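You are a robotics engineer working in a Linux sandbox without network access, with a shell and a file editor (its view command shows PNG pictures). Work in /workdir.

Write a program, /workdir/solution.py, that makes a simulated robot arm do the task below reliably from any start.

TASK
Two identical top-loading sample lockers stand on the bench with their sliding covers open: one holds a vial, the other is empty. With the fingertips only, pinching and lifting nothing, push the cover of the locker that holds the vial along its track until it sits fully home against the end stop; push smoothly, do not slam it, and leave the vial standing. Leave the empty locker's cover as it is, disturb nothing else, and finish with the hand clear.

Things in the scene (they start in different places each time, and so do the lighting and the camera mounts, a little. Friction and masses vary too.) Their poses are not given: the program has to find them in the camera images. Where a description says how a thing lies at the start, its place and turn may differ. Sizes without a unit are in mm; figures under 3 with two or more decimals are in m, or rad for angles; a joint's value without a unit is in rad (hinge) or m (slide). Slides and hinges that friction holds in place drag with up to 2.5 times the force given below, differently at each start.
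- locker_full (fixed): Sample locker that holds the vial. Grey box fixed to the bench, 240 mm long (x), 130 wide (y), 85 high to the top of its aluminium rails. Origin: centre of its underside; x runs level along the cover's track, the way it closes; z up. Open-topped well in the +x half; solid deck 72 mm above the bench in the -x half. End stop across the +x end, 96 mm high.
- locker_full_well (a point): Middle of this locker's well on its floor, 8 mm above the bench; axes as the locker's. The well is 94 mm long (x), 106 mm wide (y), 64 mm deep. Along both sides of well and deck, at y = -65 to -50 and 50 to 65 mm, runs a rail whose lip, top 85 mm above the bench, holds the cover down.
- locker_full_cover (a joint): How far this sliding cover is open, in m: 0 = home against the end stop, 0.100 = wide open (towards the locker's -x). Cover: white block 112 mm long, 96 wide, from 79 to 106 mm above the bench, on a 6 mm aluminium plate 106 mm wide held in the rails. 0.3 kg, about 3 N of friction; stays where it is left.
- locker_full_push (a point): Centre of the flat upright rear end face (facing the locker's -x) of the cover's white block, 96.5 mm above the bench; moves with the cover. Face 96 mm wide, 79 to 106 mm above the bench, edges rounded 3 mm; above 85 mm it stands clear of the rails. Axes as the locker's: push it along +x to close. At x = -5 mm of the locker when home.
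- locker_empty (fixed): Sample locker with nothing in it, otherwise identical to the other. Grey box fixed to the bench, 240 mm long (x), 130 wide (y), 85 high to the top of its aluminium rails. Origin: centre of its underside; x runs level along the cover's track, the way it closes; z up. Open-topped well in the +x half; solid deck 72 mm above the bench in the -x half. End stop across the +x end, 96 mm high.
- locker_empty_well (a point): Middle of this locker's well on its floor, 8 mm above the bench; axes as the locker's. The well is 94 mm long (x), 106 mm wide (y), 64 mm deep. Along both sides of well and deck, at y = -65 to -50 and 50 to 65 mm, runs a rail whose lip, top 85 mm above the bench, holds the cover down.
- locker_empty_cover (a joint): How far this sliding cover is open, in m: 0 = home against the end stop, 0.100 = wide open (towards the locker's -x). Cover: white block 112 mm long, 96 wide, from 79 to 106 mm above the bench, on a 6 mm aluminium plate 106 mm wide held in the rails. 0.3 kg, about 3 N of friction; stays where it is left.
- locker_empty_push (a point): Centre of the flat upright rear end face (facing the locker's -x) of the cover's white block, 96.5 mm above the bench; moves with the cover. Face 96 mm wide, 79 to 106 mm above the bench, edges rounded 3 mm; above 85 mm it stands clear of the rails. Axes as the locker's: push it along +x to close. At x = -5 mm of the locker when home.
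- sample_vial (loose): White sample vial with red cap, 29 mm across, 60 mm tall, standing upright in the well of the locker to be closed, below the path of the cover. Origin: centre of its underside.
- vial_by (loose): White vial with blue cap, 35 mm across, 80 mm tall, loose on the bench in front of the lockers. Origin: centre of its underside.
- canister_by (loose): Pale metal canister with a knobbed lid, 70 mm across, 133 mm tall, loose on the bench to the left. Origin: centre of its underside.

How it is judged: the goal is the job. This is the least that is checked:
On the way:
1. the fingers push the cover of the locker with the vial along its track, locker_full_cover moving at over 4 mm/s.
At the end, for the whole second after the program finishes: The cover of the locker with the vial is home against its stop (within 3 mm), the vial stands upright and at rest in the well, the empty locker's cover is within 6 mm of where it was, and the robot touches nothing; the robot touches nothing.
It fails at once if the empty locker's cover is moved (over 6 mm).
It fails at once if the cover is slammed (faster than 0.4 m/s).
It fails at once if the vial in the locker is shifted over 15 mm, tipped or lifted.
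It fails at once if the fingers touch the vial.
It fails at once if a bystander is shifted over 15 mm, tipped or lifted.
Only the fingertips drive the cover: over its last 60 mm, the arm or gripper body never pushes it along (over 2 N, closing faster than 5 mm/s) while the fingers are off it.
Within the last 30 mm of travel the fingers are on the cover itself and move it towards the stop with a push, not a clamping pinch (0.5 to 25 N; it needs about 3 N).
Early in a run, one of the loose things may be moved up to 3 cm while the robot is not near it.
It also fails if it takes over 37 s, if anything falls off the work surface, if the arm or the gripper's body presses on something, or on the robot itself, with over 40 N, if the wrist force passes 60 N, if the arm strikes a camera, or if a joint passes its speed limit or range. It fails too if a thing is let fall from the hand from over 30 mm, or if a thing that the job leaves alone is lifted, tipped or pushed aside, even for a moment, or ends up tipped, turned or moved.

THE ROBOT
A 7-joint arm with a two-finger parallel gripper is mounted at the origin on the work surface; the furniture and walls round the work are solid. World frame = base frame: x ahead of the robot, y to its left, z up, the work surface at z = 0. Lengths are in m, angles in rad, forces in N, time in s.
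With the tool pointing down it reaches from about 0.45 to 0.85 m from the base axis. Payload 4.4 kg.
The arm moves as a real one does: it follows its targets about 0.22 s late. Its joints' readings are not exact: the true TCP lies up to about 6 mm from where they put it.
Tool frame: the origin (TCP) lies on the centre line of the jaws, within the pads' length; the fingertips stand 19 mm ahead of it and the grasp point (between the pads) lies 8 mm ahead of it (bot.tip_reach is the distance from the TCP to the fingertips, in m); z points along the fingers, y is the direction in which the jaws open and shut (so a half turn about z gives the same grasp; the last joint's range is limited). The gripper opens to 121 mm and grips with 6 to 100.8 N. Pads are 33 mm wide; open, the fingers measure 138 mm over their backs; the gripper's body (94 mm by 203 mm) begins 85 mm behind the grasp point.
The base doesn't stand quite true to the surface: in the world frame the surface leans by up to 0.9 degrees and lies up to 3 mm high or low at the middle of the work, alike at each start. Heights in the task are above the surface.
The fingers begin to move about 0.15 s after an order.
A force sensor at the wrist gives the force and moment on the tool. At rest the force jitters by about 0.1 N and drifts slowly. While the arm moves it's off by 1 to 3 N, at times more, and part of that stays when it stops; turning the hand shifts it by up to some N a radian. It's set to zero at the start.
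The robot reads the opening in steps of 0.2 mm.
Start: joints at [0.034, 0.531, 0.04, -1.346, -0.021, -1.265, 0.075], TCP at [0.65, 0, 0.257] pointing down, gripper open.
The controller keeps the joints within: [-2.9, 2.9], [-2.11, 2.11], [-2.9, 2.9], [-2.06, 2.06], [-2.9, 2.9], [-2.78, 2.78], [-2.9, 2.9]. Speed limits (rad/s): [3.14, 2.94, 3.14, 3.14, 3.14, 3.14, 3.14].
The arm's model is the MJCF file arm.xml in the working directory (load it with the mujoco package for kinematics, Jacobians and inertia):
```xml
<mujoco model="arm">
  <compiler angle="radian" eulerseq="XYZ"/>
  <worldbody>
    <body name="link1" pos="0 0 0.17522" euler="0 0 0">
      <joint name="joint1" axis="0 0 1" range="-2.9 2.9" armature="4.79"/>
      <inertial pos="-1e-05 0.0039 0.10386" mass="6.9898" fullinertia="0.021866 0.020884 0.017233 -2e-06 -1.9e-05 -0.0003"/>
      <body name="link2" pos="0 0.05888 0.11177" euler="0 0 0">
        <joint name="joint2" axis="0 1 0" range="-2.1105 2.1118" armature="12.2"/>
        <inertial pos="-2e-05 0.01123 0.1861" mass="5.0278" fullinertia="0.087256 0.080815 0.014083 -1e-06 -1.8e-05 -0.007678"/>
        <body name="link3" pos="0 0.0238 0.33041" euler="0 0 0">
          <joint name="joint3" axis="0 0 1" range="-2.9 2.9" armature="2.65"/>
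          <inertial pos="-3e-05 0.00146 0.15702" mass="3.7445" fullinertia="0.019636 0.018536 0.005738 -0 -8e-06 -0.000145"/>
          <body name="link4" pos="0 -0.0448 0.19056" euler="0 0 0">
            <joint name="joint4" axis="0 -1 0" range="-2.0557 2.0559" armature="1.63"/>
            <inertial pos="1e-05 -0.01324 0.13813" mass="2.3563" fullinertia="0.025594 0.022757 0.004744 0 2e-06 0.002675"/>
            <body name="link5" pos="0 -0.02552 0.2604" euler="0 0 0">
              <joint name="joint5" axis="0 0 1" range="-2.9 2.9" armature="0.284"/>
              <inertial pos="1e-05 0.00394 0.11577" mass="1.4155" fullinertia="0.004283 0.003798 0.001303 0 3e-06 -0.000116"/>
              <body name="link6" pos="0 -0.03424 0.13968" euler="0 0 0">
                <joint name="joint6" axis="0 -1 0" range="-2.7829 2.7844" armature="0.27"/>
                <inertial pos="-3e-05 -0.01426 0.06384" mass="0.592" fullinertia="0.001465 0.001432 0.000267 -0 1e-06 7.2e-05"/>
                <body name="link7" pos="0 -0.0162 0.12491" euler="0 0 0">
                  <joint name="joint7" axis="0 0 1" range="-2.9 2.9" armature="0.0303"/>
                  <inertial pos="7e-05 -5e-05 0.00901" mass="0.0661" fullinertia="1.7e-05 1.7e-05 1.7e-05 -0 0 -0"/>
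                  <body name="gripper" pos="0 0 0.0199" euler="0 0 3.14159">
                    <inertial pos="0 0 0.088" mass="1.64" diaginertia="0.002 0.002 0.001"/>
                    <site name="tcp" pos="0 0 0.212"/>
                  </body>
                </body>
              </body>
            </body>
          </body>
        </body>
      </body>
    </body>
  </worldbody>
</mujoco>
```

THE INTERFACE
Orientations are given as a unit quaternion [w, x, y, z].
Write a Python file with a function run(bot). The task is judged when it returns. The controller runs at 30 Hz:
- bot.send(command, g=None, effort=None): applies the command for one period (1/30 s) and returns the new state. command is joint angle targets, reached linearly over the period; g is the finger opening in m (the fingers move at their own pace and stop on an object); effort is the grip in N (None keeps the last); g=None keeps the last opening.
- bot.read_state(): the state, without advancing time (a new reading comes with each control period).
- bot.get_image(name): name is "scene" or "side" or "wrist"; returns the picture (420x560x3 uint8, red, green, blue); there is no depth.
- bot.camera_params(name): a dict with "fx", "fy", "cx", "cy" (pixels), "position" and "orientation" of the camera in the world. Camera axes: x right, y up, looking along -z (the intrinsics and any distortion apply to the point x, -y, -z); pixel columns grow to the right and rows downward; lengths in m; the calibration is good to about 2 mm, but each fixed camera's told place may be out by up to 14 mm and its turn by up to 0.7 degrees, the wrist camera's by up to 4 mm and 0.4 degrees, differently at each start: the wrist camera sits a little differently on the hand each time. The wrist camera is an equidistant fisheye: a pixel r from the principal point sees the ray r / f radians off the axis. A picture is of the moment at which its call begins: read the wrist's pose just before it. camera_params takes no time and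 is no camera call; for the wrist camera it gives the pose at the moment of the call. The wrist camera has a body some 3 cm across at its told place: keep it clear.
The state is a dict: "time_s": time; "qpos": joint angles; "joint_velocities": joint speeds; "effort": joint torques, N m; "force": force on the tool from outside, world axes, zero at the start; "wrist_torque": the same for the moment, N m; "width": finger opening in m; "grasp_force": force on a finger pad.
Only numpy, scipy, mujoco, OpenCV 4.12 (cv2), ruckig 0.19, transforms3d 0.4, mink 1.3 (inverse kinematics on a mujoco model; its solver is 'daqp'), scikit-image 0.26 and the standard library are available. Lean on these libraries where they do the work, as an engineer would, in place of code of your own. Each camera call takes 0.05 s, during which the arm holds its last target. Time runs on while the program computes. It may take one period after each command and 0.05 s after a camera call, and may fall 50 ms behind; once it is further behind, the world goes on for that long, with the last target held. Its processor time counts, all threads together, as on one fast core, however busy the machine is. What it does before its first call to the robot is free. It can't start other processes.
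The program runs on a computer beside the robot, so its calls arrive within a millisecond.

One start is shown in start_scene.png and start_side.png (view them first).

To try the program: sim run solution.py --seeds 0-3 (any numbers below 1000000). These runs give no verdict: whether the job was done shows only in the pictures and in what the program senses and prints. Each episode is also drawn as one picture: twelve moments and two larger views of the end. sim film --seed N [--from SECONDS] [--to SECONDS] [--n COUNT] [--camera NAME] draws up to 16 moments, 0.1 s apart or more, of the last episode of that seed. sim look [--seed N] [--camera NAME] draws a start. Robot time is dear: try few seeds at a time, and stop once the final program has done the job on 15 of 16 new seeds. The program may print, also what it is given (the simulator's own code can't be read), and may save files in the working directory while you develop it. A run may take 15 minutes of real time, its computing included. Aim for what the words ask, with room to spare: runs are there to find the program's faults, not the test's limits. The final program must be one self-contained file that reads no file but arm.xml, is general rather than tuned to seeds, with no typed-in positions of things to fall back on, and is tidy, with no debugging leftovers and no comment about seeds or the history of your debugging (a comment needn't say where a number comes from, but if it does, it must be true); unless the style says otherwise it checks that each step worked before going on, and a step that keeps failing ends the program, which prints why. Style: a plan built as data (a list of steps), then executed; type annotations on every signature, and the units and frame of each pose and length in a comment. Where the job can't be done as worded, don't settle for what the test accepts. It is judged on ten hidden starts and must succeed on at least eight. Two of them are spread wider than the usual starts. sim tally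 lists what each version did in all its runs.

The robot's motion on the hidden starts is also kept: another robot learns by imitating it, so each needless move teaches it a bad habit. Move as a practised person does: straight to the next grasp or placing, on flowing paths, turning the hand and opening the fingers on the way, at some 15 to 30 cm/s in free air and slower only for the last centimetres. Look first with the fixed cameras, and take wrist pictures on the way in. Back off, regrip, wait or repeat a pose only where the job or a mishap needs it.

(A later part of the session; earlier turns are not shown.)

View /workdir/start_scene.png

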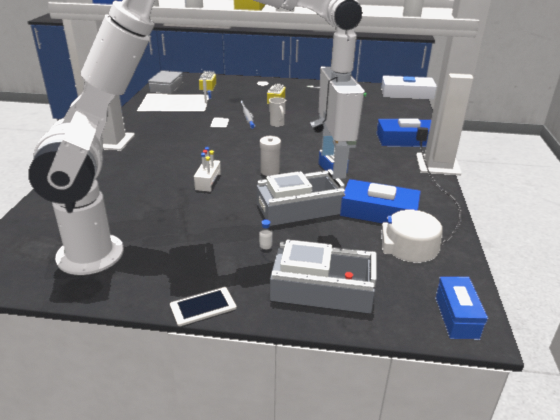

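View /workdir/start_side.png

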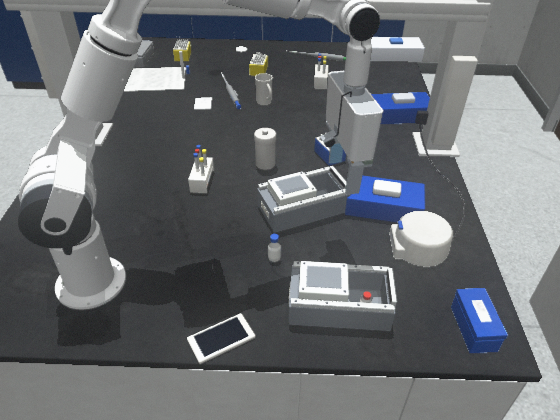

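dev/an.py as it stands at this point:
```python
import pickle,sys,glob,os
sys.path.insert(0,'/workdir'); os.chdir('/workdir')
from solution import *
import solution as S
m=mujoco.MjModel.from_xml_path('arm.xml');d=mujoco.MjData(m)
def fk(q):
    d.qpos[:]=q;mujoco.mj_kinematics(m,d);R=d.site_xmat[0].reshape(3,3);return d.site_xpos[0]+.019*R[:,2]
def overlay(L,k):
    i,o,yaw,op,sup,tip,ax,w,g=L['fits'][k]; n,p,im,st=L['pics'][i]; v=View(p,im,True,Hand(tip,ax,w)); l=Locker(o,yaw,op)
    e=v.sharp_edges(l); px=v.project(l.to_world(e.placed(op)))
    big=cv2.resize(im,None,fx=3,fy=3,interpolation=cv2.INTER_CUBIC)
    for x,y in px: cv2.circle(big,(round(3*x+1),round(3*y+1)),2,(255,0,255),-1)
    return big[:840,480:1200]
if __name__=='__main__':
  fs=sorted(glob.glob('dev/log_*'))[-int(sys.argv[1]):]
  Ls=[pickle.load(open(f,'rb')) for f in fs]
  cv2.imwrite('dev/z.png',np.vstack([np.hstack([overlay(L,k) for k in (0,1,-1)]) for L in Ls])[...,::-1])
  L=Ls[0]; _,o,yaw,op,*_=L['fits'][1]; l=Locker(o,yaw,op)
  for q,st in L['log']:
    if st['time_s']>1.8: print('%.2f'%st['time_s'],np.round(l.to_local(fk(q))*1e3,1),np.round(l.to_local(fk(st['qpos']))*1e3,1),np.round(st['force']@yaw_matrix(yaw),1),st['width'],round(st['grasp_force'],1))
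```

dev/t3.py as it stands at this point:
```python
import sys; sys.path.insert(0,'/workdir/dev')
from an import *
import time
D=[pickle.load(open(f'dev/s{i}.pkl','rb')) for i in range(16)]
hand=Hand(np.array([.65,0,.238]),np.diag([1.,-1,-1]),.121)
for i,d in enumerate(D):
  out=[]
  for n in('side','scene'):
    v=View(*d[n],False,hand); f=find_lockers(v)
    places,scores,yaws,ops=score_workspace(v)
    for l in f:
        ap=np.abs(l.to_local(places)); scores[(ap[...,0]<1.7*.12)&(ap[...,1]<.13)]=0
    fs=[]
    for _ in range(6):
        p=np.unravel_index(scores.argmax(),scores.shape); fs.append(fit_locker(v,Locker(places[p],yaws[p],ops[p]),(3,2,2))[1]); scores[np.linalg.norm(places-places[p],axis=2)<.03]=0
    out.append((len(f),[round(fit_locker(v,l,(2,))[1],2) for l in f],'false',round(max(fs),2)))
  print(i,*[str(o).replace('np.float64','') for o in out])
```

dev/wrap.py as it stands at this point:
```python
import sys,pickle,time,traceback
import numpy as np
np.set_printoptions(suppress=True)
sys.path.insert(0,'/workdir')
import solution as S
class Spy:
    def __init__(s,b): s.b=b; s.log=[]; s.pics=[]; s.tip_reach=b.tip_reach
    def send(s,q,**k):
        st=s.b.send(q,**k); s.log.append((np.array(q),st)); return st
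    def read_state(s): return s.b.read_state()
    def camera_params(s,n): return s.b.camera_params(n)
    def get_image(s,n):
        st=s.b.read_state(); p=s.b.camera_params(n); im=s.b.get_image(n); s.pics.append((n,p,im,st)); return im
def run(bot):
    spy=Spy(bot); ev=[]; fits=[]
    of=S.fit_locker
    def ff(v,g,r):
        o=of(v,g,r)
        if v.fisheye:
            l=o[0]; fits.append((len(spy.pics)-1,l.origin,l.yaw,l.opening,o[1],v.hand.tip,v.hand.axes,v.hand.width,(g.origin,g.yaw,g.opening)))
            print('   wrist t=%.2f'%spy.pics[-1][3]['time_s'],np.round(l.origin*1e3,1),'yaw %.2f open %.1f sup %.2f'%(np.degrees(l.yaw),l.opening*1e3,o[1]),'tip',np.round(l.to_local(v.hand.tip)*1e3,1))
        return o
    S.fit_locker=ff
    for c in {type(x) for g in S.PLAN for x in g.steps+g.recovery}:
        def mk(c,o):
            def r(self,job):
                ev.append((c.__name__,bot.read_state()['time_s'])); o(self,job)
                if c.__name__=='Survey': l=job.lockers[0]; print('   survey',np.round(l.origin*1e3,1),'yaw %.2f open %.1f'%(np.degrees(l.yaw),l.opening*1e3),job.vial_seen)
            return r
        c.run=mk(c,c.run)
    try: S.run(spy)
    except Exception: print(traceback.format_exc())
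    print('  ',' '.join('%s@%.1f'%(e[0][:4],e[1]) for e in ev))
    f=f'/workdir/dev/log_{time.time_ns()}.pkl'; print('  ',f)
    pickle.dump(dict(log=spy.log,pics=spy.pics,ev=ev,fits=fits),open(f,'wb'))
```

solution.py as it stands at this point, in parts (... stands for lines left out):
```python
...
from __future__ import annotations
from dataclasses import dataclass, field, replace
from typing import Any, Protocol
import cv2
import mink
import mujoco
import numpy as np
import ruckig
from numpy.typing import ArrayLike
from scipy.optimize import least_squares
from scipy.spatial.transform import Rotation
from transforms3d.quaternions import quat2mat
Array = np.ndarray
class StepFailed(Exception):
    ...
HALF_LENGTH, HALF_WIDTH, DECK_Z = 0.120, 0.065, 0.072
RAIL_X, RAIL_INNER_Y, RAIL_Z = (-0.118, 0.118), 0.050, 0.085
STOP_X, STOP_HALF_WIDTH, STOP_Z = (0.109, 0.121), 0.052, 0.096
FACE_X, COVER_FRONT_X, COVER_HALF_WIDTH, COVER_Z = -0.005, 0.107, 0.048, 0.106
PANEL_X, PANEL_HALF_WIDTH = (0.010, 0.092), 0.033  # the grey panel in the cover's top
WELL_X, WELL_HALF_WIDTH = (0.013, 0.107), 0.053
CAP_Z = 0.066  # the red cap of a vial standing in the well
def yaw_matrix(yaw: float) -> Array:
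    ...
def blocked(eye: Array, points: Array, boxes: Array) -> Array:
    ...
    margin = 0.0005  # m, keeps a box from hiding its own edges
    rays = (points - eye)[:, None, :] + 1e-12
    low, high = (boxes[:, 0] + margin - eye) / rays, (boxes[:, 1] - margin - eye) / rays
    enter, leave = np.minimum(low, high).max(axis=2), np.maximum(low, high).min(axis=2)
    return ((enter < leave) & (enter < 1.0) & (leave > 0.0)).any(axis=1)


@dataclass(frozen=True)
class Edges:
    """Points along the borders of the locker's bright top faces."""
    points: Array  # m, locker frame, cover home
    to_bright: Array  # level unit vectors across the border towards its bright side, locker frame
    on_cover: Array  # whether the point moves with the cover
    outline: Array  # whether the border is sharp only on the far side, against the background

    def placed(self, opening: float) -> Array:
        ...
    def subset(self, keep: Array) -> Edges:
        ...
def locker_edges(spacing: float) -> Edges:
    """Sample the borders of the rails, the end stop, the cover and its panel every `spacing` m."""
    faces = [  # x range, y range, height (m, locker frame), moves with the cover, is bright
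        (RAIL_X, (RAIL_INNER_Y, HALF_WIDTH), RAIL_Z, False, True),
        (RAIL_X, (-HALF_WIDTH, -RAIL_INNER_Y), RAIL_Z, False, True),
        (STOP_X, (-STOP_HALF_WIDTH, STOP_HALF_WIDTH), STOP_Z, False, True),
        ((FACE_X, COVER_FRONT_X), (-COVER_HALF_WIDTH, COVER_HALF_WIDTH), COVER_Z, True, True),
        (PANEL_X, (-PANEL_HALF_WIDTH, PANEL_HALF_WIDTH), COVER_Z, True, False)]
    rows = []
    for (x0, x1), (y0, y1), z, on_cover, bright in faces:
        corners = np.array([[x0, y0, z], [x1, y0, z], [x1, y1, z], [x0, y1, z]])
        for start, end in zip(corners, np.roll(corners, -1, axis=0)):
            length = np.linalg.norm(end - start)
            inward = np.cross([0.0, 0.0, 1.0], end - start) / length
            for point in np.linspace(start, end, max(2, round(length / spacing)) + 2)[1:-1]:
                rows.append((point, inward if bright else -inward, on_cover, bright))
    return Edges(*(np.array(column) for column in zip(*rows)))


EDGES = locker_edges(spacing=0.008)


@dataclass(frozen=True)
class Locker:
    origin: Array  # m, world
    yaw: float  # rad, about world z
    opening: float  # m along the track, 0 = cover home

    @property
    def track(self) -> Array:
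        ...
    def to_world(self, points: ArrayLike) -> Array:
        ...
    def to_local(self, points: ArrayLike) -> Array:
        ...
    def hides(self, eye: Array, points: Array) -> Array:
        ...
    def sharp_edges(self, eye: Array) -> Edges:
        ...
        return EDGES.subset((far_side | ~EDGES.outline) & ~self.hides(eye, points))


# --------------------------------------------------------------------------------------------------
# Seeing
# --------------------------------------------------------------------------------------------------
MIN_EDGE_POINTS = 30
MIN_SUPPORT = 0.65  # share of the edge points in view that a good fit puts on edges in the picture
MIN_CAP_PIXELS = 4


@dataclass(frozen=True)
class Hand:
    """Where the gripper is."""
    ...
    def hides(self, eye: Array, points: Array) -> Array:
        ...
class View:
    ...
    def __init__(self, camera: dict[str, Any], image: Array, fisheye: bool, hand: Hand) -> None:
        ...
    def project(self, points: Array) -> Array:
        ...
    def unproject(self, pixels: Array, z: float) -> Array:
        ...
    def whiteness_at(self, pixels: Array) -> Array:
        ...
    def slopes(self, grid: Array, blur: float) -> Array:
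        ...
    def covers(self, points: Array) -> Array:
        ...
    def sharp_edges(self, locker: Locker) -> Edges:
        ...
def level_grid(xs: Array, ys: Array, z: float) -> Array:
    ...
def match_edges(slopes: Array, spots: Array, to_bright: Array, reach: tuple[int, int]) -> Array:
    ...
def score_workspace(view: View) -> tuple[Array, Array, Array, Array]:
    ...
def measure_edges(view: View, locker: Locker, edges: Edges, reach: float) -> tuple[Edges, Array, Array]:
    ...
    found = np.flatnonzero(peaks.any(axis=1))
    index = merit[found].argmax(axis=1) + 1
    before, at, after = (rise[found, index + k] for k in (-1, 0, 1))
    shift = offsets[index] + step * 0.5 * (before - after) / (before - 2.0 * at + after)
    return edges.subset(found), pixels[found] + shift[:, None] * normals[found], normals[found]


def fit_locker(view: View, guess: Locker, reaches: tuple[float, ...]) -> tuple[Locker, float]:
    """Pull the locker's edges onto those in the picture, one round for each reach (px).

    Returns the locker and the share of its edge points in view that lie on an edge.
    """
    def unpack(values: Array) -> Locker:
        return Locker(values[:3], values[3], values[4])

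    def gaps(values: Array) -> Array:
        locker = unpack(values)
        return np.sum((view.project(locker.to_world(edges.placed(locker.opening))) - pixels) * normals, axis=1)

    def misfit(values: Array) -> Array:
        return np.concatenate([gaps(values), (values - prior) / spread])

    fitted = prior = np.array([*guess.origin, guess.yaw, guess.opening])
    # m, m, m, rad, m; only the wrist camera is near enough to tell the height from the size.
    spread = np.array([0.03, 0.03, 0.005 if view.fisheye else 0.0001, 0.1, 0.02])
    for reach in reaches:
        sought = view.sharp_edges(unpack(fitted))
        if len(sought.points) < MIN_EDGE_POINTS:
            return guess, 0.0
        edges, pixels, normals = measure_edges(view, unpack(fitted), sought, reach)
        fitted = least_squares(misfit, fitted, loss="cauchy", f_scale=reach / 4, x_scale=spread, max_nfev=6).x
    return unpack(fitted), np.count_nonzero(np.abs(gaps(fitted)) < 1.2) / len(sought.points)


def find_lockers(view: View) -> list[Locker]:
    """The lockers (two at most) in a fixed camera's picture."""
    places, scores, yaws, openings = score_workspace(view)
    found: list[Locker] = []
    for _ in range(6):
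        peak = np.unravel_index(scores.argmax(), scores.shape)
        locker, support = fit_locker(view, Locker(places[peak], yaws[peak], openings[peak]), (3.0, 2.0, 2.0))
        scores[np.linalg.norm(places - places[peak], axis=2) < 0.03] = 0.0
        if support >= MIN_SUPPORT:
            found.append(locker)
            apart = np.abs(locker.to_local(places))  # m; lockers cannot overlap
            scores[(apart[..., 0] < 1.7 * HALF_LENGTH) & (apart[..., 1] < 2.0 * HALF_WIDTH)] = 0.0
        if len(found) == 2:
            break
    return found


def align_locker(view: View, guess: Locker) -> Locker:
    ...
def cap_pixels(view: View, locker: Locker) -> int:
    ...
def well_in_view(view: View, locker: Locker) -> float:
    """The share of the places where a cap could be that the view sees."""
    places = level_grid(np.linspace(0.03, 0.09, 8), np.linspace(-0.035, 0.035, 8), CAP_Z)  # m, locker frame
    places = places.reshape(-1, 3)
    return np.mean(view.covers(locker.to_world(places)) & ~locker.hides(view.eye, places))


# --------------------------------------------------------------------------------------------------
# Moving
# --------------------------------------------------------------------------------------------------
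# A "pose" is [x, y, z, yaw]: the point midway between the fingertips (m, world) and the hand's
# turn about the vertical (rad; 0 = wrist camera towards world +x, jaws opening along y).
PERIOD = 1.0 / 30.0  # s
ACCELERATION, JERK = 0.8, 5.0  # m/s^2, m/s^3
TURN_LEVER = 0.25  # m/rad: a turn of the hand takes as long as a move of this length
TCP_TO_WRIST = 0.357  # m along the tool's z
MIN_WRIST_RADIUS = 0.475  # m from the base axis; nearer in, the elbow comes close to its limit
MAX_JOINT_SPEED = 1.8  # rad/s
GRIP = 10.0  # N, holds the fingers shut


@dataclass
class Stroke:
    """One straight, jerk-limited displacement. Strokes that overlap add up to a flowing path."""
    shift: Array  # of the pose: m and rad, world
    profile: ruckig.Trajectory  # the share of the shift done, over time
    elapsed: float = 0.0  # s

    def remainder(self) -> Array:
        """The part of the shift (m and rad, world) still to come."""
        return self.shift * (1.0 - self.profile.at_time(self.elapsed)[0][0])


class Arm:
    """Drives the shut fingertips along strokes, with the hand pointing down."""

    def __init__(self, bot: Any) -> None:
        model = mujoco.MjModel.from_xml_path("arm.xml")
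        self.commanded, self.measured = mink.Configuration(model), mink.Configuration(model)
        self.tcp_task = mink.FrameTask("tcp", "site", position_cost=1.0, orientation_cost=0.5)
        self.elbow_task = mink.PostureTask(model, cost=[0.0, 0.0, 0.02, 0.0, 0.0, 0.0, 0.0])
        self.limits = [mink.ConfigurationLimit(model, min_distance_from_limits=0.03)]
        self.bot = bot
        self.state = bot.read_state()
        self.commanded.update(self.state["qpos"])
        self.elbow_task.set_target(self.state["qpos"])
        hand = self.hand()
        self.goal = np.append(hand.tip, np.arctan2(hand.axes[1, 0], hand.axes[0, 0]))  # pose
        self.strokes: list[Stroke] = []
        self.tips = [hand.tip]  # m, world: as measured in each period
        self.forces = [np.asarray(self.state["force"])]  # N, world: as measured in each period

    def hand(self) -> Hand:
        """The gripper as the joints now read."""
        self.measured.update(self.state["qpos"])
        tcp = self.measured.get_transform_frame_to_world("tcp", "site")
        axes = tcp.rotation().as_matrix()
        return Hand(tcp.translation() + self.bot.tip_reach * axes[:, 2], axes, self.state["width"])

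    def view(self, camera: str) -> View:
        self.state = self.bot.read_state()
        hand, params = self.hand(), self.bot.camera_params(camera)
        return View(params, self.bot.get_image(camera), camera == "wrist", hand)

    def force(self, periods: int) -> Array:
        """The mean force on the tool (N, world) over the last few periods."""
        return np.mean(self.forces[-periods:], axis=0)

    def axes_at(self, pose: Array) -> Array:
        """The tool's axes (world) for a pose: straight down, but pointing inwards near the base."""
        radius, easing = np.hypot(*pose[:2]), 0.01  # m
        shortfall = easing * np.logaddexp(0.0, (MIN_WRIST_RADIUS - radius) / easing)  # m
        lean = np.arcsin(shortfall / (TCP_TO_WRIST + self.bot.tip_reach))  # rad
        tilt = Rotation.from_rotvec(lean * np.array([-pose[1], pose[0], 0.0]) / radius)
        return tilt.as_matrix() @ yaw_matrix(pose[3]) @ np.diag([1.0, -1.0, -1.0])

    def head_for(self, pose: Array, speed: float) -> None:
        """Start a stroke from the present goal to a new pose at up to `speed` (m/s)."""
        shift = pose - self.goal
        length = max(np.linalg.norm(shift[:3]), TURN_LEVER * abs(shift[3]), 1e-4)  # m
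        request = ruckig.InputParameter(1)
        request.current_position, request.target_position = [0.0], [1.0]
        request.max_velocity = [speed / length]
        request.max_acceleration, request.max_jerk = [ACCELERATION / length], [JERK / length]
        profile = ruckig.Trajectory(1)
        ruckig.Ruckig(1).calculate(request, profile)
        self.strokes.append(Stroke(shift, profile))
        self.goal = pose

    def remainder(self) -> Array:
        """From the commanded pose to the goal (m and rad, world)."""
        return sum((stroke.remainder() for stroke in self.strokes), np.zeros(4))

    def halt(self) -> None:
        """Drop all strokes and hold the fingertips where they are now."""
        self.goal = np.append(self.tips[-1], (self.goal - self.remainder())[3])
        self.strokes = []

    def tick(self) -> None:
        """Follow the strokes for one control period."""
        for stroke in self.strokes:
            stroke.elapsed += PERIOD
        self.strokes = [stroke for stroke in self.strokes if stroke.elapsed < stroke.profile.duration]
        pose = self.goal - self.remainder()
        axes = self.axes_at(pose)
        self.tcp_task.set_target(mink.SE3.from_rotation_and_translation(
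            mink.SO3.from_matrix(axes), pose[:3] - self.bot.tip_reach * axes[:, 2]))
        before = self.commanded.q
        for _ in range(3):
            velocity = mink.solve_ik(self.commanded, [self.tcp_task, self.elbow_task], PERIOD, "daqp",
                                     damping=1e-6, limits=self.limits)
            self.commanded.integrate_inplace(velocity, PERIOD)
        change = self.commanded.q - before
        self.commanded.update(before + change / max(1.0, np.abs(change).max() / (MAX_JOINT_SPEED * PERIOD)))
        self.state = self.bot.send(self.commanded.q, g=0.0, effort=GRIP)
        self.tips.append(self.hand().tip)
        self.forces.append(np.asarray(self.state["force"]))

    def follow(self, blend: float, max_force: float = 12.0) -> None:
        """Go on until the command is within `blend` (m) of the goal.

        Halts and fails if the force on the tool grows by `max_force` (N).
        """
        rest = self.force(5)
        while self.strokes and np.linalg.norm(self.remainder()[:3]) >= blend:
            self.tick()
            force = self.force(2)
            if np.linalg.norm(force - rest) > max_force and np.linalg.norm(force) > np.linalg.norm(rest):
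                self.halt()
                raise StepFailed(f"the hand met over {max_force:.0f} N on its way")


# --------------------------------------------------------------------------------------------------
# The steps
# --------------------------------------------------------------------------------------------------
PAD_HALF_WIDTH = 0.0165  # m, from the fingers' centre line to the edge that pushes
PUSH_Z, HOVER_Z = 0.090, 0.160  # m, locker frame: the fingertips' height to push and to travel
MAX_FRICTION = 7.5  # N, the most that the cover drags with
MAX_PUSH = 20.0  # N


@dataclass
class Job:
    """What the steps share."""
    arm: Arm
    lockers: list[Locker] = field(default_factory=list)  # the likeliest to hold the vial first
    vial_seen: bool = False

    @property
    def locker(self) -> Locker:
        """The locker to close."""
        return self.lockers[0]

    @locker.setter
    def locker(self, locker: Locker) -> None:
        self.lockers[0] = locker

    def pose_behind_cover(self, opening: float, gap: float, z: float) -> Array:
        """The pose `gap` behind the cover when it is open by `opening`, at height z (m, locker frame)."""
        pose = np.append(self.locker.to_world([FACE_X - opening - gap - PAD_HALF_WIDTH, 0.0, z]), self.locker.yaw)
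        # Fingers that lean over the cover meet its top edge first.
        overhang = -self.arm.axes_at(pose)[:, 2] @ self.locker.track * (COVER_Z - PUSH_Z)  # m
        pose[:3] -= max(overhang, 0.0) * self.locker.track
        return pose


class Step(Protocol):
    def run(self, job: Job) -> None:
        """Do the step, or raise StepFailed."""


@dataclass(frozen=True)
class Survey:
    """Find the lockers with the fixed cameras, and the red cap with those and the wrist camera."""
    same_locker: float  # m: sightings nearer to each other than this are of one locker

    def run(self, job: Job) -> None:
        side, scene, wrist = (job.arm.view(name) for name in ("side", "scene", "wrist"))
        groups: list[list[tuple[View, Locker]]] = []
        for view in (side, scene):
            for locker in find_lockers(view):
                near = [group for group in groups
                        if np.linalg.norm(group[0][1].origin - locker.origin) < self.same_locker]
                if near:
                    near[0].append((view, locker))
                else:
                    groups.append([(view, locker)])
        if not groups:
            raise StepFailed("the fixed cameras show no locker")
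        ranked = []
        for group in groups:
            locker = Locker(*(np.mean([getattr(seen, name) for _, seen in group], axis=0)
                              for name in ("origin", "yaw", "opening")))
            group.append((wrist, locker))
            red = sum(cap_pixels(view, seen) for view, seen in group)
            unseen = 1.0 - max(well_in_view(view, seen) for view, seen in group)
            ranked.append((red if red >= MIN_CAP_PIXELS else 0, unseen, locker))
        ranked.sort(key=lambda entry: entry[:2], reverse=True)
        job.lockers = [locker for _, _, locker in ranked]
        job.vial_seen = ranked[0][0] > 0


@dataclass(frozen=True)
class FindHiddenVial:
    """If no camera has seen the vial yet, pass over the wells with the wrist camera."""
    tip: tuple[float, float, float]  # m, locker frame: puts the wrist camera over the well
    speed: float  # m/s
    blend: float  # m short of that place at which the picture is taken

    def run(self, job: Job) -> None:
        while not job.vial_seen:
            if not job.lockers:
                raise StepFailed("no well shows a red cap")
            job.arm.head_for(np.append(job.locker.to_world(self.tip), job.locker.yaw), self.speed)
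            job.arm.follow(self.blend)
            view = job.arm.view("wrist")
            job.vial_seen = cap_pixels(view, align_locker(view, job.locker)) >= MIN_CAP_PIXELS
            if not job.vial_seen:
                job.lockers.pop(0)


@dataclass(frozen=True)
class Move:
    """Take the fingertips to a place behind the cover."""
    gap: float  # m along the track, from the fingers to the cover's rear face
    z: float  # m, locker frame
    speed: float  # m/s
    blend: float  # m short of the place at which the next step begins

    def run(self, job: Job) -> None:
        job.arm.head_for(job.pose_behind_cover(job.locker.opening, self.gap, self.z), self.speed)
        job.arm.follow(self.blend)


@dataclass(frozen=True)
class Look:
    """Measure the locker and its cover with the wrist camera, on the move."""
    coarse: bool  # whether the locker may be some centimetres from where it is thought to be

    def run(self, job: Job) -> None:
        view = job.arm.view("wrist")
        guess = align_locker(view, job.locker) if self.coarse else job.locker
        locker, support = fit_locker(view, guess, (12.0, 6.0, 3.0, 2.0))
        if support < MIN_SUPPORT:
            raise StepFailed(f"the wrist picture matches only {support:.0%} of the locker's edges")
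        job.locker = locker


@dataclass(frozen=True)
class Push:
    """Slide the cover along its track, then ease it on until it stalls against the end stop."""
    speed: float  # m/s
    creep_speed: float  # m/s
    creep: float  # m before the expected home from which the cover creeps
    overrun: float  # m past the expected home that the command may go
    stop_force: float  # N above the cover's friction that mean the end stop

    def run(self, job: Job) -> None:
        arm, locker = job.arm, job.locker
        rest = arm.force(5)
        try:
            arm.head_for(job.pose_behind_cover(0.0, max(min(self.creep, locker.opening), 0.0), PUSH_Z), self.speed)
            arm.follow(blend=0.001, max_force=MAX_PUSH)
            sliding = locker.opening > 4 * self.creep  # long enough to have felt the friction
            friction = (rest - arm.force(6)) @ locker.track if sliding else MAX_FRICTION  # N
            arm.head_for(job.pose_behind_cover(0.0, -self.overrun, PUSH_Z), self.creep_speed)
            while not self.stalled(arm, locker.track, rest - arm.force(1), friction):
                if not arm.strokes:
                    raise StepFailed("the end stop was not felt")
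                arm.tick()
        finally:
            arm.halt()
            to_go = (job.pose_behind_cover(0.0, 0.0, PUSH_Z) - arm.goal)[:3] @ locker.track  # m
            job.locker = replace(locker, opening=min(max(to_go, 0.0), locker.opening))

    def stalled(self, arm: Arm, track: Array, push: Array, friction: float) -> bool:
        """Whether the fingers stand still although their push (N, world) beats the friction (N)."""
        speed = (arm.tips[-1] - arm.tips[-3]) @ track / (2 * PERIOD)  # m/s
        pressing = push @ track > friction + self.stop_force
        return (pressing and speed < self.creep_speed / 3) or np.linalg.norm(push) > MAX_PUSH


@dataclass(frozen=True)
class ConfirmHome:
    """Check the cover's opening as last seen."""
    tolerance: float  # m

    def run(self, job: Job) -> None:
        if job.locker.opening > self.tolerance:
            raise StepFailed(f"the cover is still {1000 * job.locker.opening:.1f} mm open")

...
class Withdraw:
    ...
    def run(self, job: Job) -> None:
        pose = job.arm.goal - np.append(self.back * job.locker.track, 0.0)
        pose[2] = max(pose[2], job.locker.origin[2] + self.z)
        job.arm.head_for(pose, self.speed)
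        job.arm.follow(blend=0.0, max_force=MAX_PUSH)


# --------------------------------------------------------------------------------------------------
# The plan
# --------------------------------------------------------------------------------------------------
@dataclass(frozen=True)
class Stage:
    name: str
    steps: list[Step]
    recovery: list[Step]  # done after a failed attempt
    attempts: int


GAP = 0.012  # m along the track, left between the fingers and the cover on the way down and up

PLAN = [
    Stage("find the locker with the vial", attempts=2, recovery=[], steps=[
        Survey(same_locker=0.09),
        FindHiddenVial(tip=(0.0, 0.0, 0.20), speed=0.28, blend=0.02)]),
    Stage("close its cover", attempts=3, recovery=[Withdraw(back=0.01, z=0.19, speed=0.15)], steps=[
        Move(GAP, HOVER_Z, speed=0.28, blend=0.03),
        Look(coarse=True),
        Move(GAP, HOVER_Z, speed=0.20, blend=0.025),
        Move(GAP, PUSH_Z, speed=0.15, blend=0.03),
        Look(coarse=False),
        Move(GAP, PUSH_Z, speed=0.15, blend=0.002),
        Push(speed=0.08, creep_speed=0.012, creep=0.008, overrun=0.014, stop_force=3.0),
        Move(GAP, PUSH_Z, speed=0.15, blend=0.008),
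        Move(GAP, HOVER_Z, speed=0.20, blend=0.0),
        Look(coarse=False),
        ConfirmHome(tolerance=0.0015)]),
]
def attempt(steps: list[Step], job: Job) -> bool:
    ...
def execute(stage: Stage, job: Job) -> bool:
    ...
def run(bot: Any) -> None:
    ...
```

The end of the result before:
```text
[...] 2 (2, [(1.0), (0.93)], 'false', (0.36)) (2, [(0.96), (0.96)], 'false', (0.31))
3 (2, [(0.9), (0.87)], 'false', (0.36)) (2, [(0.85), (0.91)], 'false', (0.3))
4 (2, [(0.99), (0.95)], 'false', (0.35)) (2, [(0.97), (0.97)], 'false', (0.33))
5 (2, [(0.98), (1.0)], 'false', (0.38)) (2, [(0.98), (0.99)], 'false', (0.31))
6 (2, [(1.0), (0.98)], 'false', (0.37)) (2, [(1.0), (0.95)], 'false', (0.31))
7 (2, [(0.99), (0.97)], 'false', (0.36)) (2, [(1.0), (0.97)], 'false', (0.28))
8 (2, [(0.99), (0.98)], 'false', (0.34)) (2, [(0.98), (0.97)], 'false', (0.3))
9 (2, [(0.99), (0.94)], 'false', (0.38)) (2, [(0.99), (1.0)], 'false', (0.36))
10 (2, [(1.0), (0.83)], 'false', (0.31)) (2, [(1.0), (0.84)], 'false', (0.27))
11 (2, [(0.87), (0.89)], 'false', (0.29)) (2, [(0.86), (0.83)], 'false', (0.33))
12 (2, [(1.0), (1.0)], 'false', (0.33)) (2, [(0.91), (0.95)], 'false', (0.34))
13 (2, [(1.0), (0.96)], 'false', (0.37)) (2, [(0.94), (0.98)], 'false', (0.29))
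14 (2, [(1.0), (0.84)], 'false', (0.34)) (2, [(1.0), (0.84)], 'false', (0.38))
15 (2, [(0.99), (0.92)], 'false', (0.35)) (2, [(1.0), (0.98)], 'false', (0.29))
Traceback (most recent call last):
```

```bash
cd /workdir; sed -i 's/^MIN_SUPPORT = 0.65 /MIN_SUPPORT = 0.6 /' solution.py; python - <<'E'
s=open('/workdir/dev/wrap.py').read()
s=s.replace("""ev.append((c.__name__,bot.read_state()['time_s'])); o(self,job)
""","""ev.append((c.__name__,bot.read_state()['time_s'])); n0=len(job.arm.tips); l0=job.lockers[0] if job.lockers else None
                o(self,job)
                if c.__name__=='Push':
                    F=(np.array(job.arm.forces[n0:])-np.mean(job.arm.forces[n0-5:n0],0))@S.yaw_matrix(l0.yaw); T=l0.to_local(np.array(job.arm.tips[n0:])); k=len(F)//2
                    print('   push: mid F',F[k].round(1),'end F',F[-1].round(1),'end tip',(T[-1]*1e3).round(1),'r0 %.3f'%np.hypot(*job.arm.tips[n0][:2]),'q4 %.2f'%min(x[1]['qpos'][3] for x in spy.log))
""")
open('/workdir/dev/wrap.py','w').write(s)
E
sim run dev/wrap.py --seeds 10-15 | grep -v drawn
```

```text
seed 10: ran (7.03 s, 0.47 s of it while the program computed)
  peaks (forces smoothed over 0.04 s; joint_speed as a share of its limit): {'wrist_N': 13.09, 'joint_speed': 0.26}
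  printed:
       survey [568.5 -68.6   0. ] yaw -22.88 open 78.7 True
       wrist t=1.52 [562.6 -90.3  -1.3] yaw -23.49 open 78.3 sup 0.92 tip [-50.8  60.4 193.1]
       wrist t=2.17 [564.1 -90.1  -0.3] yaw -23.38 open 78.2 sup 0.93 tip [-112.4    3.6  144.5]
       push: mid F [-4.5  0.3  4.4] end F [-8.2  3.3  4.6] end tip [-20.8   0.   90. ] r0 0.463 q4 -2.00
       wrist t=5.68 [563.3 -89.5   0.5] yaw -23.44 open 0.4 sup 0.94 tip [-31.6  -0.2 151.3]
    The cover is home.
       Surv@0.0 Find@0.6 Move@0.6 Look@1.5 Move@1.6 Move@1.7 Look@2.2 Move@2.2 Push@2.5 Move@4.7 Move@4.9 Look@5.7 Conf@5.7
       /workdir/dev/log_1799218796609837704.pkl
seed 11: ran (7.76 s, 0.46 s of it while the program computed)
  peaks (forces smoothed over 0.04 s; joint_speed as a share of its limit): {'wrist_N': 16.42, 'joint_speed': 0.31}
  printed:
       survey [465.7 161.2  -0. ] yaw -36.46 open 77.2 True
       wrist t=2.08 [469.8 165.6  -4.2] yaw -38.12 open 84.5 sup 1.00 tip [-28.8 -10.6 183.2]
       wrist t=2.69 [470.5 165.   -5.2] yaw -38.05 open 78.9 sup 0.97 tip [-117.3   -0.2  147.3]
       push: mid F [-4.7  3.   1.7] end F [-11.9   2.9   7.4] end tip [-19.3   0.2  90. ] r0 0.446 q4 -2.02
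       wrist t=6.41 [470.4 166.   -2.3] yaw -37.93 open 0.3 sup 0.99 tip [-32.2  -0.2 149.2]
    The cover is home.
       Surv@0.0 Find@0.6 Move@0.6 Look@2.1 Move@2.1 Move@2.2 Look@2.7 Move@2.7 Push@3.0 Move@5.4 Move@5.6 Look@6.4 Conf@6.5
       /workdir/dev/log_1799218798317947946.pkl
seed 12: ran (6.81 s, 0.47 s of it while the program computed)
  peaks (forces smoothed over 0.04 s; joint_speed as a share of its limit): {'wrist_N': 16.84, 'joint_speed': 0.19}
  printed:
       survey [ 604.1 -196.4   -0. ] yaw -28.32 open 75.7 True
       wrist t=1.59 [ 612.  -198.2    5.2] yaw -29.55 open 78.9 sup 0.91 tip [-97.2  65.1 183.1]
       wrist t=2.11 [ 612.5 -198.1    6. ] yaw -29.53 open 78.4 sup 0.94 tip [-112.3    1.6  144.3]
       push: mid F [-7.   1.2  7.6] end F [-10.3   3.4   9.3] end tip [-24.2   0.2  89.9] r0 0.534 q4 -1.85
       wrist t=5.46 [ 612.1 -197.1    7. ] yaw -29.60 open 0.4 sup 0.97 tip [-34.4  -0.6 151.2]
    The cover is home.
       Surv@0.0 Find@0.6 Move@0.6 Look@1.6 Move@1.6 Move@1.6 Look@2.1 Move@2.2 Push@2.4 Move@4.5 Move@4.7 Look@5.5 Conf@5.5
       /workdir/dev/log_1799218796387003214.pkl
seed 13: ran (6.79 s, 0.46 s of it while the program computed)
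  peaks (forces smoothed over 0.04 s; joint_speed as a share of its limit): {'wrist_N': 12.98, 'joint_speed': 0.22}
  printed:
       survey [ 608.4 -131.7   -0. ] yaw -9.96 open 81.8 True
       wrist t=1.51 [ 613.2 -139.6    4.5] yaw -10.70 open 83.9 sup 0.93 tip [-66.1  62.5 188.1]
       wrist t=2.06 [ 613.2 -139.4    4.7] yaw -10.60 open 83.2 sup 0.96 tip [-115.2    2.9  145.5]
       push: mid F [-5.   1.6  4.5] end F [-8.2  2.7  4.5] end tip [-23.6   0.   89.9] r0 0.512 q4 -1.91
       wrist t=5.44 [ 612.6 -138.8    5.5] yaw -10.47 open 0.6 sup 0.95 tip [-33.9  -0.6 151.5]
    The cover is home.
       Surv@0.0 Find@0.6 Move@0.6 Look@1.5 Move@1.6 Move@1.6 Look@2.1 Move@2.1 Push@2.3 Move@4.4 Move@4.6 Look@5.4 Conf@5.5
       /workdir/dev/log_1799218796963848977.pkl
seed 14: ran (7.44 s, 0.47 s of it while the program computed)
  peaks (forces smoothed over 0.04 s; joint_speed as a share of its limit): {'wrist_N': 13.53, 'joint_speed': 0.32}
  printed:
       survey [529.7 -79.   -0. ] yaw 36.59 open 91.1 True
       wrist t=1.79 [534.6 -89.    1.2] yaw 35.60 open 92.4 sup 0.96 tip [-41.9   6.8 183. ]
       wrist t=2.38 [535.3 -89.9   1.8] yaw 35.63 open 90.7 sup 0.93 tip [-123.5    1.7  145.1]
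       push: mid F [-5.7  1.5  5.3] end F [-9.3  1.2  7.2] end tip [-21.6   0.4  90.1] r0 0.462 q4 -2.00
       wrist t=6.09 [534.5 -89.7   1.5] yaw 35.86 open -0.0 sup 0.97 tip [-32.4  -1.1 152.4]
    The cover is home.
       Surv@0.0 Find@0.6 Move@0.6 Look@1.8 Move@1.8 Move@1.9 Look@2.4 Move@2.4 Push@2.7 Move@5.1 Move@5.3 Look@6.1 Conf@6.1
       /workdir/dev/log_1799218801328631369.pkl
seed 15: ran (8.28 s, 0.48 s of it while the program computed)
  peaks (forces smoothed over 0.04 s; joint_speed as a share of its limit): {'wrist_N': 16.67, 'joint_speed': 0.3}
  printed:
       survey [621.6 185.   -0. ] yaw -28.51 open 97.0 True
       wrist t=1.87 [620.5 192.1   5.1] yaw -29.05 open 101.2 sup 0.79 tip [-57.4 -46.8 176.9]
       wrist t=2.48 [613.9 193.6  -0.4] yaw -28.81 open 87.9 sup 0.93 tip [-125.9    1.8  150.5]
       push: mid F [-5.1  0.8  5.9] end F [-10.1   0.4   9.9] end tip [-13.5   0.8  90.6] r0 0.565 q4 -1.77
       wrist t=6.93 [621.2 190.2   4.1] yaw -28.87 open 0.1 sup 0.99 tip [-40.8  -0.  147.8]
    The cover is home.
       Surv@0.0 Find@0.6 Move@0.6 Look@1.9 Move@1.9 Move@2.0 Look@2.5 Move@2.5 Push@2.8 Move@5.8 Move@6.1 Look@6.9 Conf@7.0
       /workdir/dev/log_1799218803979234045.pkl
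6 run
```

```bash
cd /workdir; cat > dev/v.py <<'E'
import sys; sys.path.insert(0,'/workdir/dev')
from an import *
def ov(L,k):
    i,o,yaw,op,sup,tip,ax,w,g=L['fits'][k]; n,p,im,st=L['pics'][i]; v=View(p,im,True,Hand(tip,ax,w)); l=Locker(o,yaw,op)
    e=v.sharp_edges(l); px=v.project(l.to_world(e.placed(op)))
    big=cv2.resize(im,None,fx=3,fy=3,interpolation=cv2.INTER_CUBIC)
    for x,y in px: cv2.circle(big,(round(3*x+1),round(3*y+1)),2,(255,0,255),-1)
    return big[:840,330:1230]
Ls=[pickle.load(open(f,'rb')) for f in sys.argv[1:]]
cv2.imwrite('dev/z.png',np.vstack([np.hstack([ov(L,k) for k in (0,1)]) for L in Ls])[...,::-1])
E
python dev/v.py dev/log_1799218803979234045.pkl dev/log_1799218798317947946.pkl
```

View /workdir/dev/z.png

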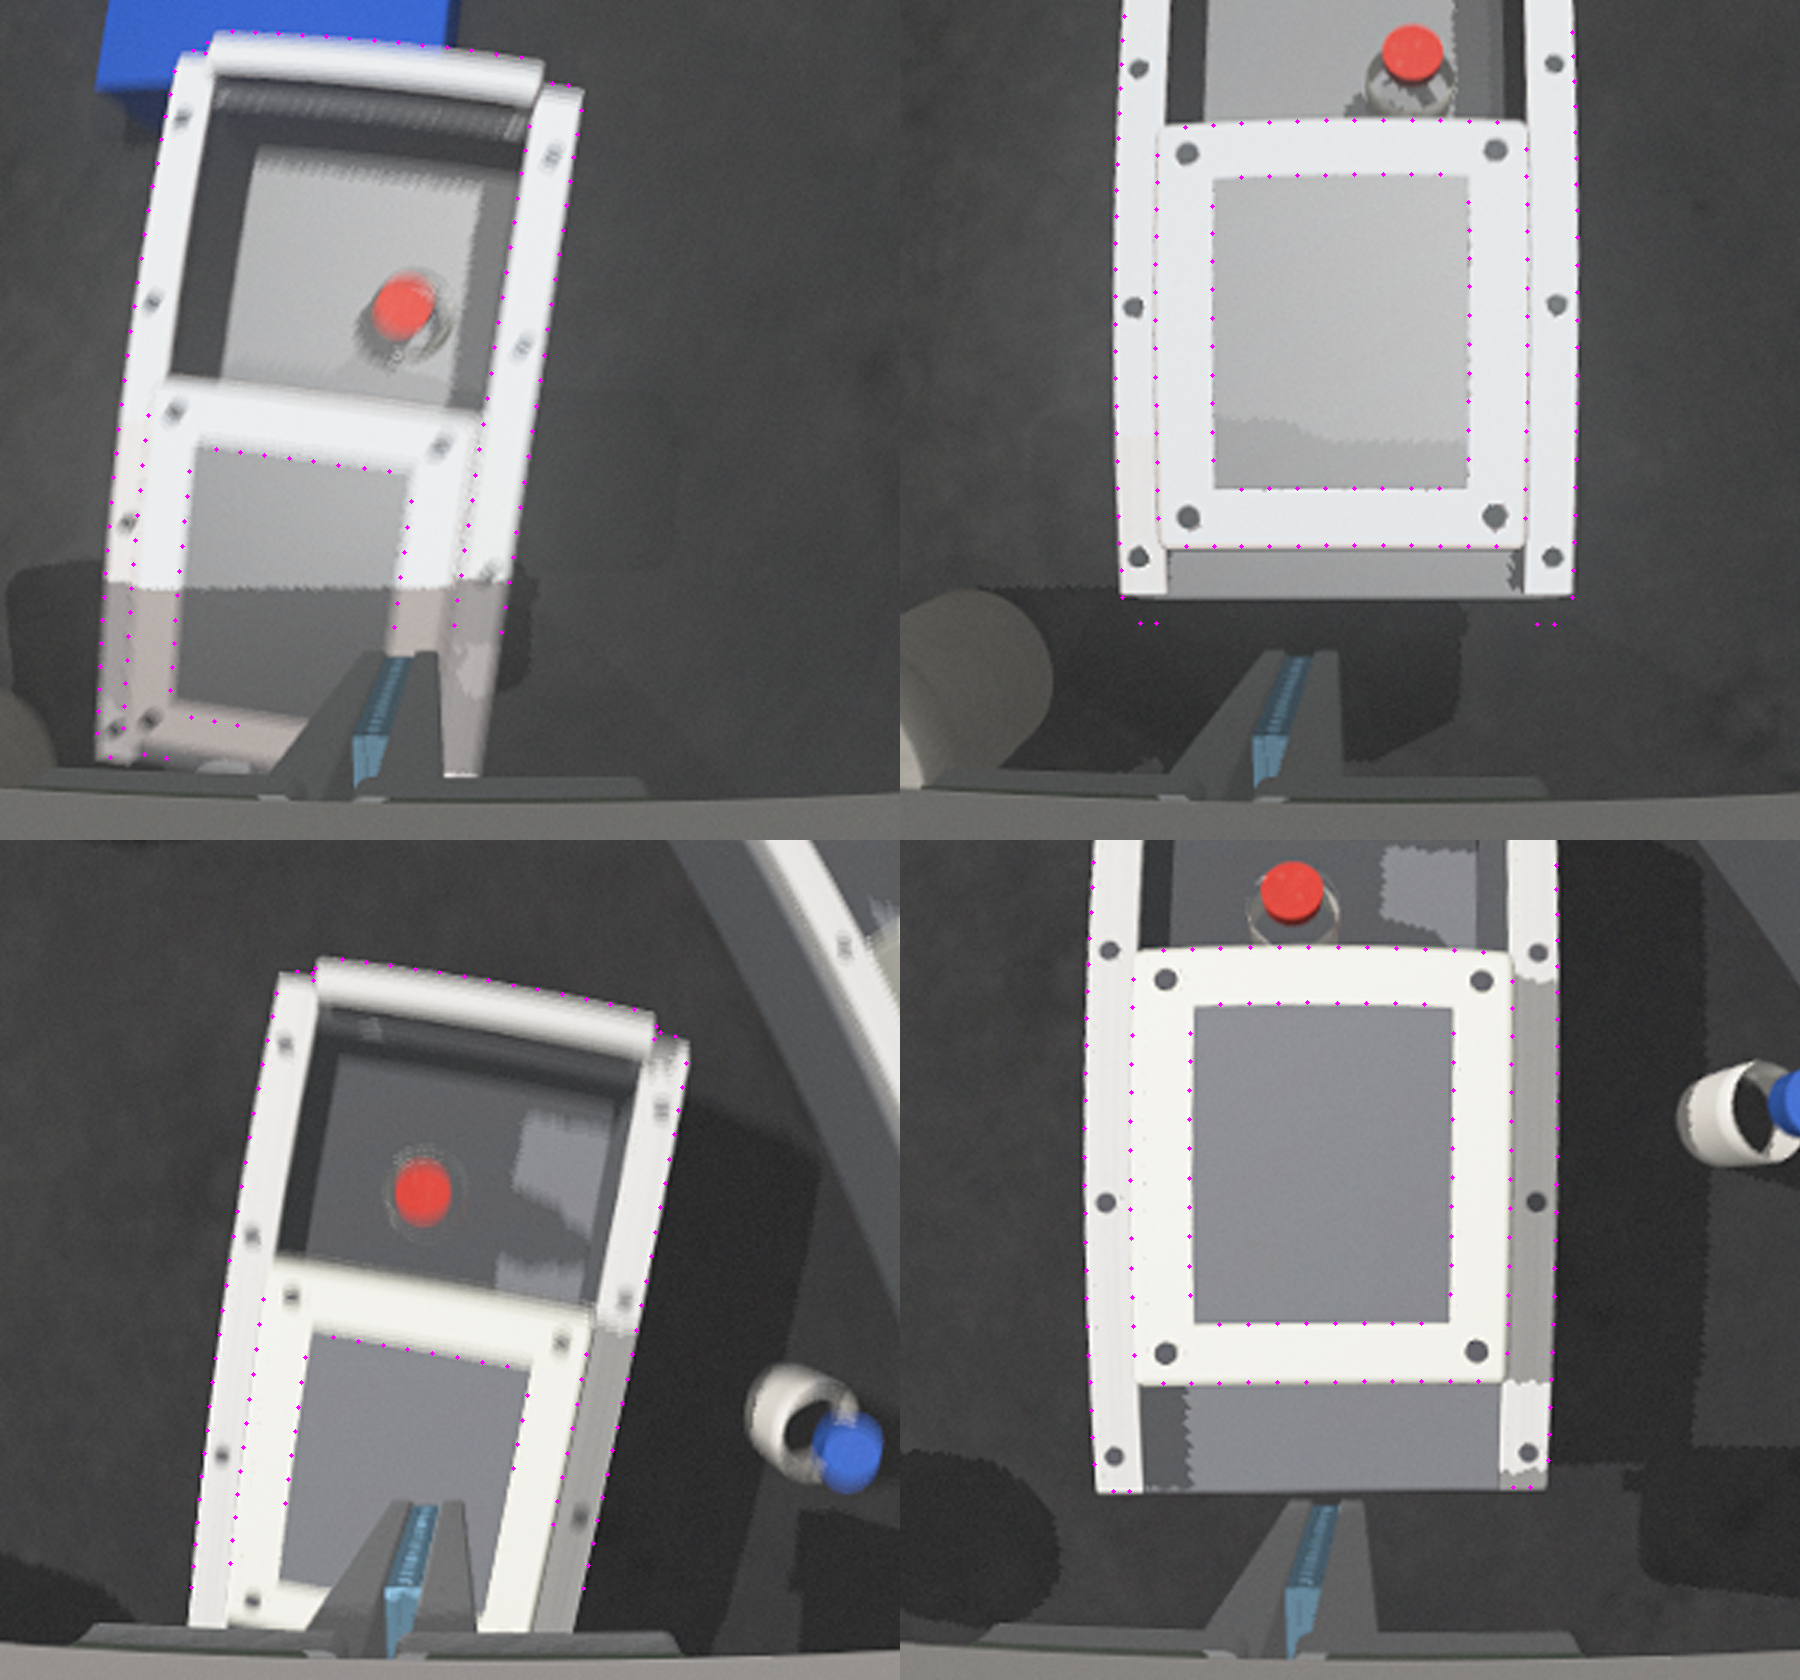

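```bash
cd /workdir; python - <<'E'
s=open('solution.py').read()
def rep(a,b):
    global s
    assert s.count(a)==1,a
    s=s.replace(a,b)
rep("max(2, round(length / spacing)) + 2","max(4, round(length / spacing)) + 2")
rep('''def fit_locker(view: View, guess: Locker, reaches: tuple[float, ...]) -> tuple[Locker, float]:
    """Pull the locker's edges onto those in the picture, one round for each reach (px).
''','''@dataclass(frozen=True)
class Fit:
    """How to fit a locker to a picture."""
    spread: tuple[float, ...]  # the guess's likely error in x, y, z (m, world), yaw (rad), opening (m)
    reaches: tuple[float, ...]  # px: how far from the locker's edges to look, round by round
    tolerance: float  # px within which an edge point counts as lying on an edge


# A fixed camera is too far off to tell the height from the size.
DISTANT_FIT = Fit(spread=(0.03, 0.03, 0.0001, 0.1, 0.02), reaches=(3.0, 2.0, 2.0), tolerance=1.2)
# At travelling speed the wrist picture is smeared.
PASSING_FIT = Fit(spread=(0.01, 0.01, 0.004, 0.03, 0.004), reaches=(10.0, 6.0, 4.0), tolerance=2.4)
CLOSE_FIT = Fit(spread=(0.002, 0.002, 0.004, 0.02, 0.01), reaches=(14.0, 8.0, 4.0, 2.0), tolerance=1.2)


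def fit_locker(view: View, guess: Locker, fit: Fit) -> tuple[Locker, float]:
    """Pull the locker's edges onto those in the picture.
''')
rep('''    # m, m, m, rad, m; only the wrist camera is near enough to tell the height from the size.
    spread = np.array([0.03, 0.03, 0.005 if view.fisheye else 0.0001, 0.1, 0.02])
    for reach in reaches:''','''    for reach in fit.reaches:''')
rep("(values - prior) / spread]","(values - prior) / fit.spread]")
rep('''        fitted = least_squares(misfit, fitted, loss="cauchy", f_scale=reach / 4, x_scale=spread, max_nfev=6).x''',
'''        fitted = least_squares(misfit, fitted, loss="soft_l1", f_scale=reach / 8, x_scale="jac", max_nfev=8).x''')
rep("< 1.2) / len","< fit.tolerance) / len")
rep("openings[peak]), (3.0, 2.0, 2.0))","openings[peak]), DISTANT_FIT)")
rep('''        guess = align_locker(view, job.locker) if self.coarse else job.locker
        locker, support = fit_locker(view, guess, (12.0, 6.0, 3.0, 2.0))
''','''        if self.coarse:
            locker, support = fit_locker(view, align_locker(view, job.locker), PASSING_FIT)
        else:
            locker, support = fit_locker(view, job.locker, CLOSE_FIT)
''')
a=s.index("    stop_force: float  # N above"); b=s.index("@dataclass(frozen=True)\nclass ConfirmHome")
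s=s[:a]+'''    stop_force: float  # N above the cover's friction that mean the end stop
    give: float  # m/s for each N: the fingers yield up and down so as not to bear on the cover

    def run(self, job: Job) -> None:
        arm, locker = job.arm, job.locker
        rest = arm.force(5)  # N, world
        creep = np.clip(locker.opening, 0.0, self.creep)  # m
        try:
            arm.head_for(job.pose_behind_cover(creep, 0.0, PUSH_Z), self.speed)
            while np.linalg.norm(arm.remainder()[:3]) > 0.001:
                self.advance(arm, rest)
            has_slid = locker.opening > 4 * self.creep
            friction = (rest - arm.force(6)) @ locker.track if has_slid else MAX_FRICTION  # N
            arm.head_for(arm.goal + np.append((creep + self.overrun) * locker.track, 0.0), self.creep_speed)
            while arm.strokes:
                push = self.advance(arm, rest) @ locker.track  # N
                speed = (arm.tips[-1] - arm.tips[-3]) @ locker.track / (2 * PERIOD)  # m/s
                if push > friction + self.stop_force and speed < self.creep_speed / 3:
                    return
            raise StepFailed("the end stop was not felt")
        finally:
            arm.halt()
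            to_go = (job.pose_behind_cover(0.0, 0.0, PUSH_Z) - arm.goal)[:3] @ locker.track  # m
            job.locker = replace(locker, opening=min(max(to_go, 0.0), locker.opening))

    def advance(self, arm: Arm, rest: Array) -> Array:
        """Push on for one period. Returns the fingers' push, given the force read at rest (both N, world)."""
        arm.tick()
        push = rest - arm.force(1)
        if np.linalg.norm(push) > MAX_PUSH:
            raise StepFailed(f"the cover resists with over {MAX_PUSH:.0f} N")
        arm.goal[2] -= self.give * push[2] * PERIOD
        return push


'''+s[b:]
rep("stop_force=3.0)","stop_force=3.0, give=0.0004)")
open('solution.py','w').write(s)
E
cat > dev/t4.py <<'E'
import sys; sys.path.insert(0,'/workdir/dev')
from an import *
import time
np.set_printoptions(suppress=True); cv2.setNumThreads(1)
rng=np.random.default_rng(0)
for f in sorted(glob.glob('dev/log_*')):
    L=pickle.load(open(f,'rb')); V=[]
    if len(L['fits'])!=3: continue
    for i,o,yaw,op,sup,tip,ax,w,g in L['fits']:
        n,p,im,st=L['pics'][i]; V.append(View(p,im,True,Hand(tip,ax,w)))
    ref,s3=fit_locker(V[2],Locker(*L['fits'][2][1:4]),CLOSE_FIT)
    h=[fit_locker(V[2],Locker(ref.origin+rng.uniform(-.003,.003,3),ref.yaw,o),CLOSE_FIT)[0].opening*1e3 for o in (0,.002,.004,.006)]
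    g=L['fits'][0][-1]; E=[];T=0
    for k in range(20):
        gs=Locker(ref.origin*[1,1,0]+[*rng.uniform(-.03,.03,2),0],g[1]+rng.uniform(-.02,.02),g[2]+rng.uniform(-.004,.004))
        t=time.process_time(); a,s1=fit_locker(V[0],align_locker(V[0],gs),PASSING_FIT); T=max(T,time.process_time()-t); b,s2=fit_locker(V[1],a,CLOSE_FIT)
        E.append([*(ref.to_local(a.origin)*1e3),a.opening*1e3,s1,*(ref.to_local(b.origin)*1e3),b.opening*1e3,s2])
    E=np.array(E); print(np.median(E,0).round(2),'ptp',np.ptp(E,axis=0)[[0,1,5,8]].round(1),'home',np.round(h,1),round(s3,2),'t %.3f'%T)
E
python dev/t4.py; sed -i 's/(2,))\[1\]/DISTANT_FIT)[1]/; s/(3,2,2))/DISTANT_FIT)/' dev/t3.py; python dev/t3.py
```

```text
[ 0.73 -0.4  -0.9  93.28  0.99  0.76 -0.38 -0.64 92.48  0.96] ptp [0.1 0.  0.1 0.1] home [0.4 0.3 0.4 0.4] 0.98 t 0.013
[ 0.17  0.18 -1.81 90.21  0.99  0.63 -1.1  -2.06 89.24  0.96] ptp [0.1 0.  0.  0. ] home [0.2 0.3 0.3 0.2] 0.97 t 0.012
[ 0.31 -0.87 -1.71 78.65  0.99  0.91 -0.64 -1.1  78.32  0.95] ptp [16.9  0.1 17.4 17.4] home [0.4 0.4 0.3 0.3] 0.96 t 0.013
[-0.47 -0.93 -1.67 78.27  0.99  0.85 -0.31 -0.86 78.15  0.93] ptp [0. 0. 0. 0.] home [0.4 0.4 0.4 0.4] 0.94 t 0.014
[ 0.69 -0.62 -0.92 83.81  0.99  0.83 -0.5  -0.77 83.26  0.96] ptp [0.1 0.  0.  0. ] home [0.6 0.6 0.6 0.6] 0.94 t 0.012
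[-0.18 -0.73 -1.93 84.42  1.    0.1  -0.77 -2.72 78.15  0.99] ptp [0.1 0.  0.  0. ] home [0.2 0.2 0.2 0.2] 0.99 t 0.012
[ 0.57  0.61 -0.47 92.34  0.97  0.6  -0.57  0.13 90.58  0.95] ptp [0.1 0.  0.  0. ] home [-0.1 -0.1 -0.  -0. ] 0.98 t 0.012
[ -1.4    1.32   0.28 100.42   0.95   0.62  -0.5   -3.53  96.51   0.99] ptp [0.1 0.1 0.1 0.1] home [0. 0. 0. 0.] 0.98 t 0.013
0 (2, [(0.99), (0.79)], 'false', (0.27)) (2, [(0.98), (0.77)], 'false', (0.28))
1 (2, [(0.98), (0.94)], 'false', (0.28)) (2, [(0.99), (0.97)], 'false', (0.33))
2 (2, [(1.0), (0.92)], 'false', (0.34)) (2, [(0.95), (0.95)], 'false', (0.32))
3 (2, [(0.9), (0.88)], 'false', (0.35)) (2, [(0.86), (0.92)], 'false', (0.36))
4 (2, [(0.99), (0.99)], 'false', (0.28)) (2, [(0.98), (0.97)], 'false', (0.32))
5 (2, [(0.98), (1.0)], 'false', (0.39)) (2, [(0.97), (0.99)], 'false', (0.38))
6 (2, [(1.0), (0.98)], 'false', (0.33)) (2, [(1.0), (0.92)], 'false', (0.29))
7 (2, [(0.99), (0.98)], 'false', (0.36)) (2, [(1.0), (0.97)], 'false', (0.29))
8 (2, [(0.98), (0.99)], 'false', (0.32)) (2, [(0.96), (0.98)], 'false', (0.29))
9 (2, [(0.99), (0.94)], 'false', (0.37)) (2, [(0.99), (1.0)], 'false', (0.36))
10 (2, [(0.99), (0.84)], 'false', (0.35)) (2, [(1.0), (0.85)], 'false', (0.28))
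11 (2, [(0.87), (0.89)], 'false', (0.29)) (2, [(0.86), (0.85)], 'false', (0.33))
12 (2, [(0.99), (1.0)], 'false', (0.32)) (2, [(0.92), (0.96)], 'false', (0.33))
13 (2, [(0.99), (0.96)], 'false', (0.34)) (2, [(0.93), (0.98)], 'false', (0.3))
14 (2, [(1.0), (0.84)], 'false', (0.3)) (2, [(1.0), (0.83)], 'false', (0.38))
15 (2, [(0.97), (0.92)], 'false', (0.33)) (2, [(1.0), (0.98)], 'false', (0.29))
```

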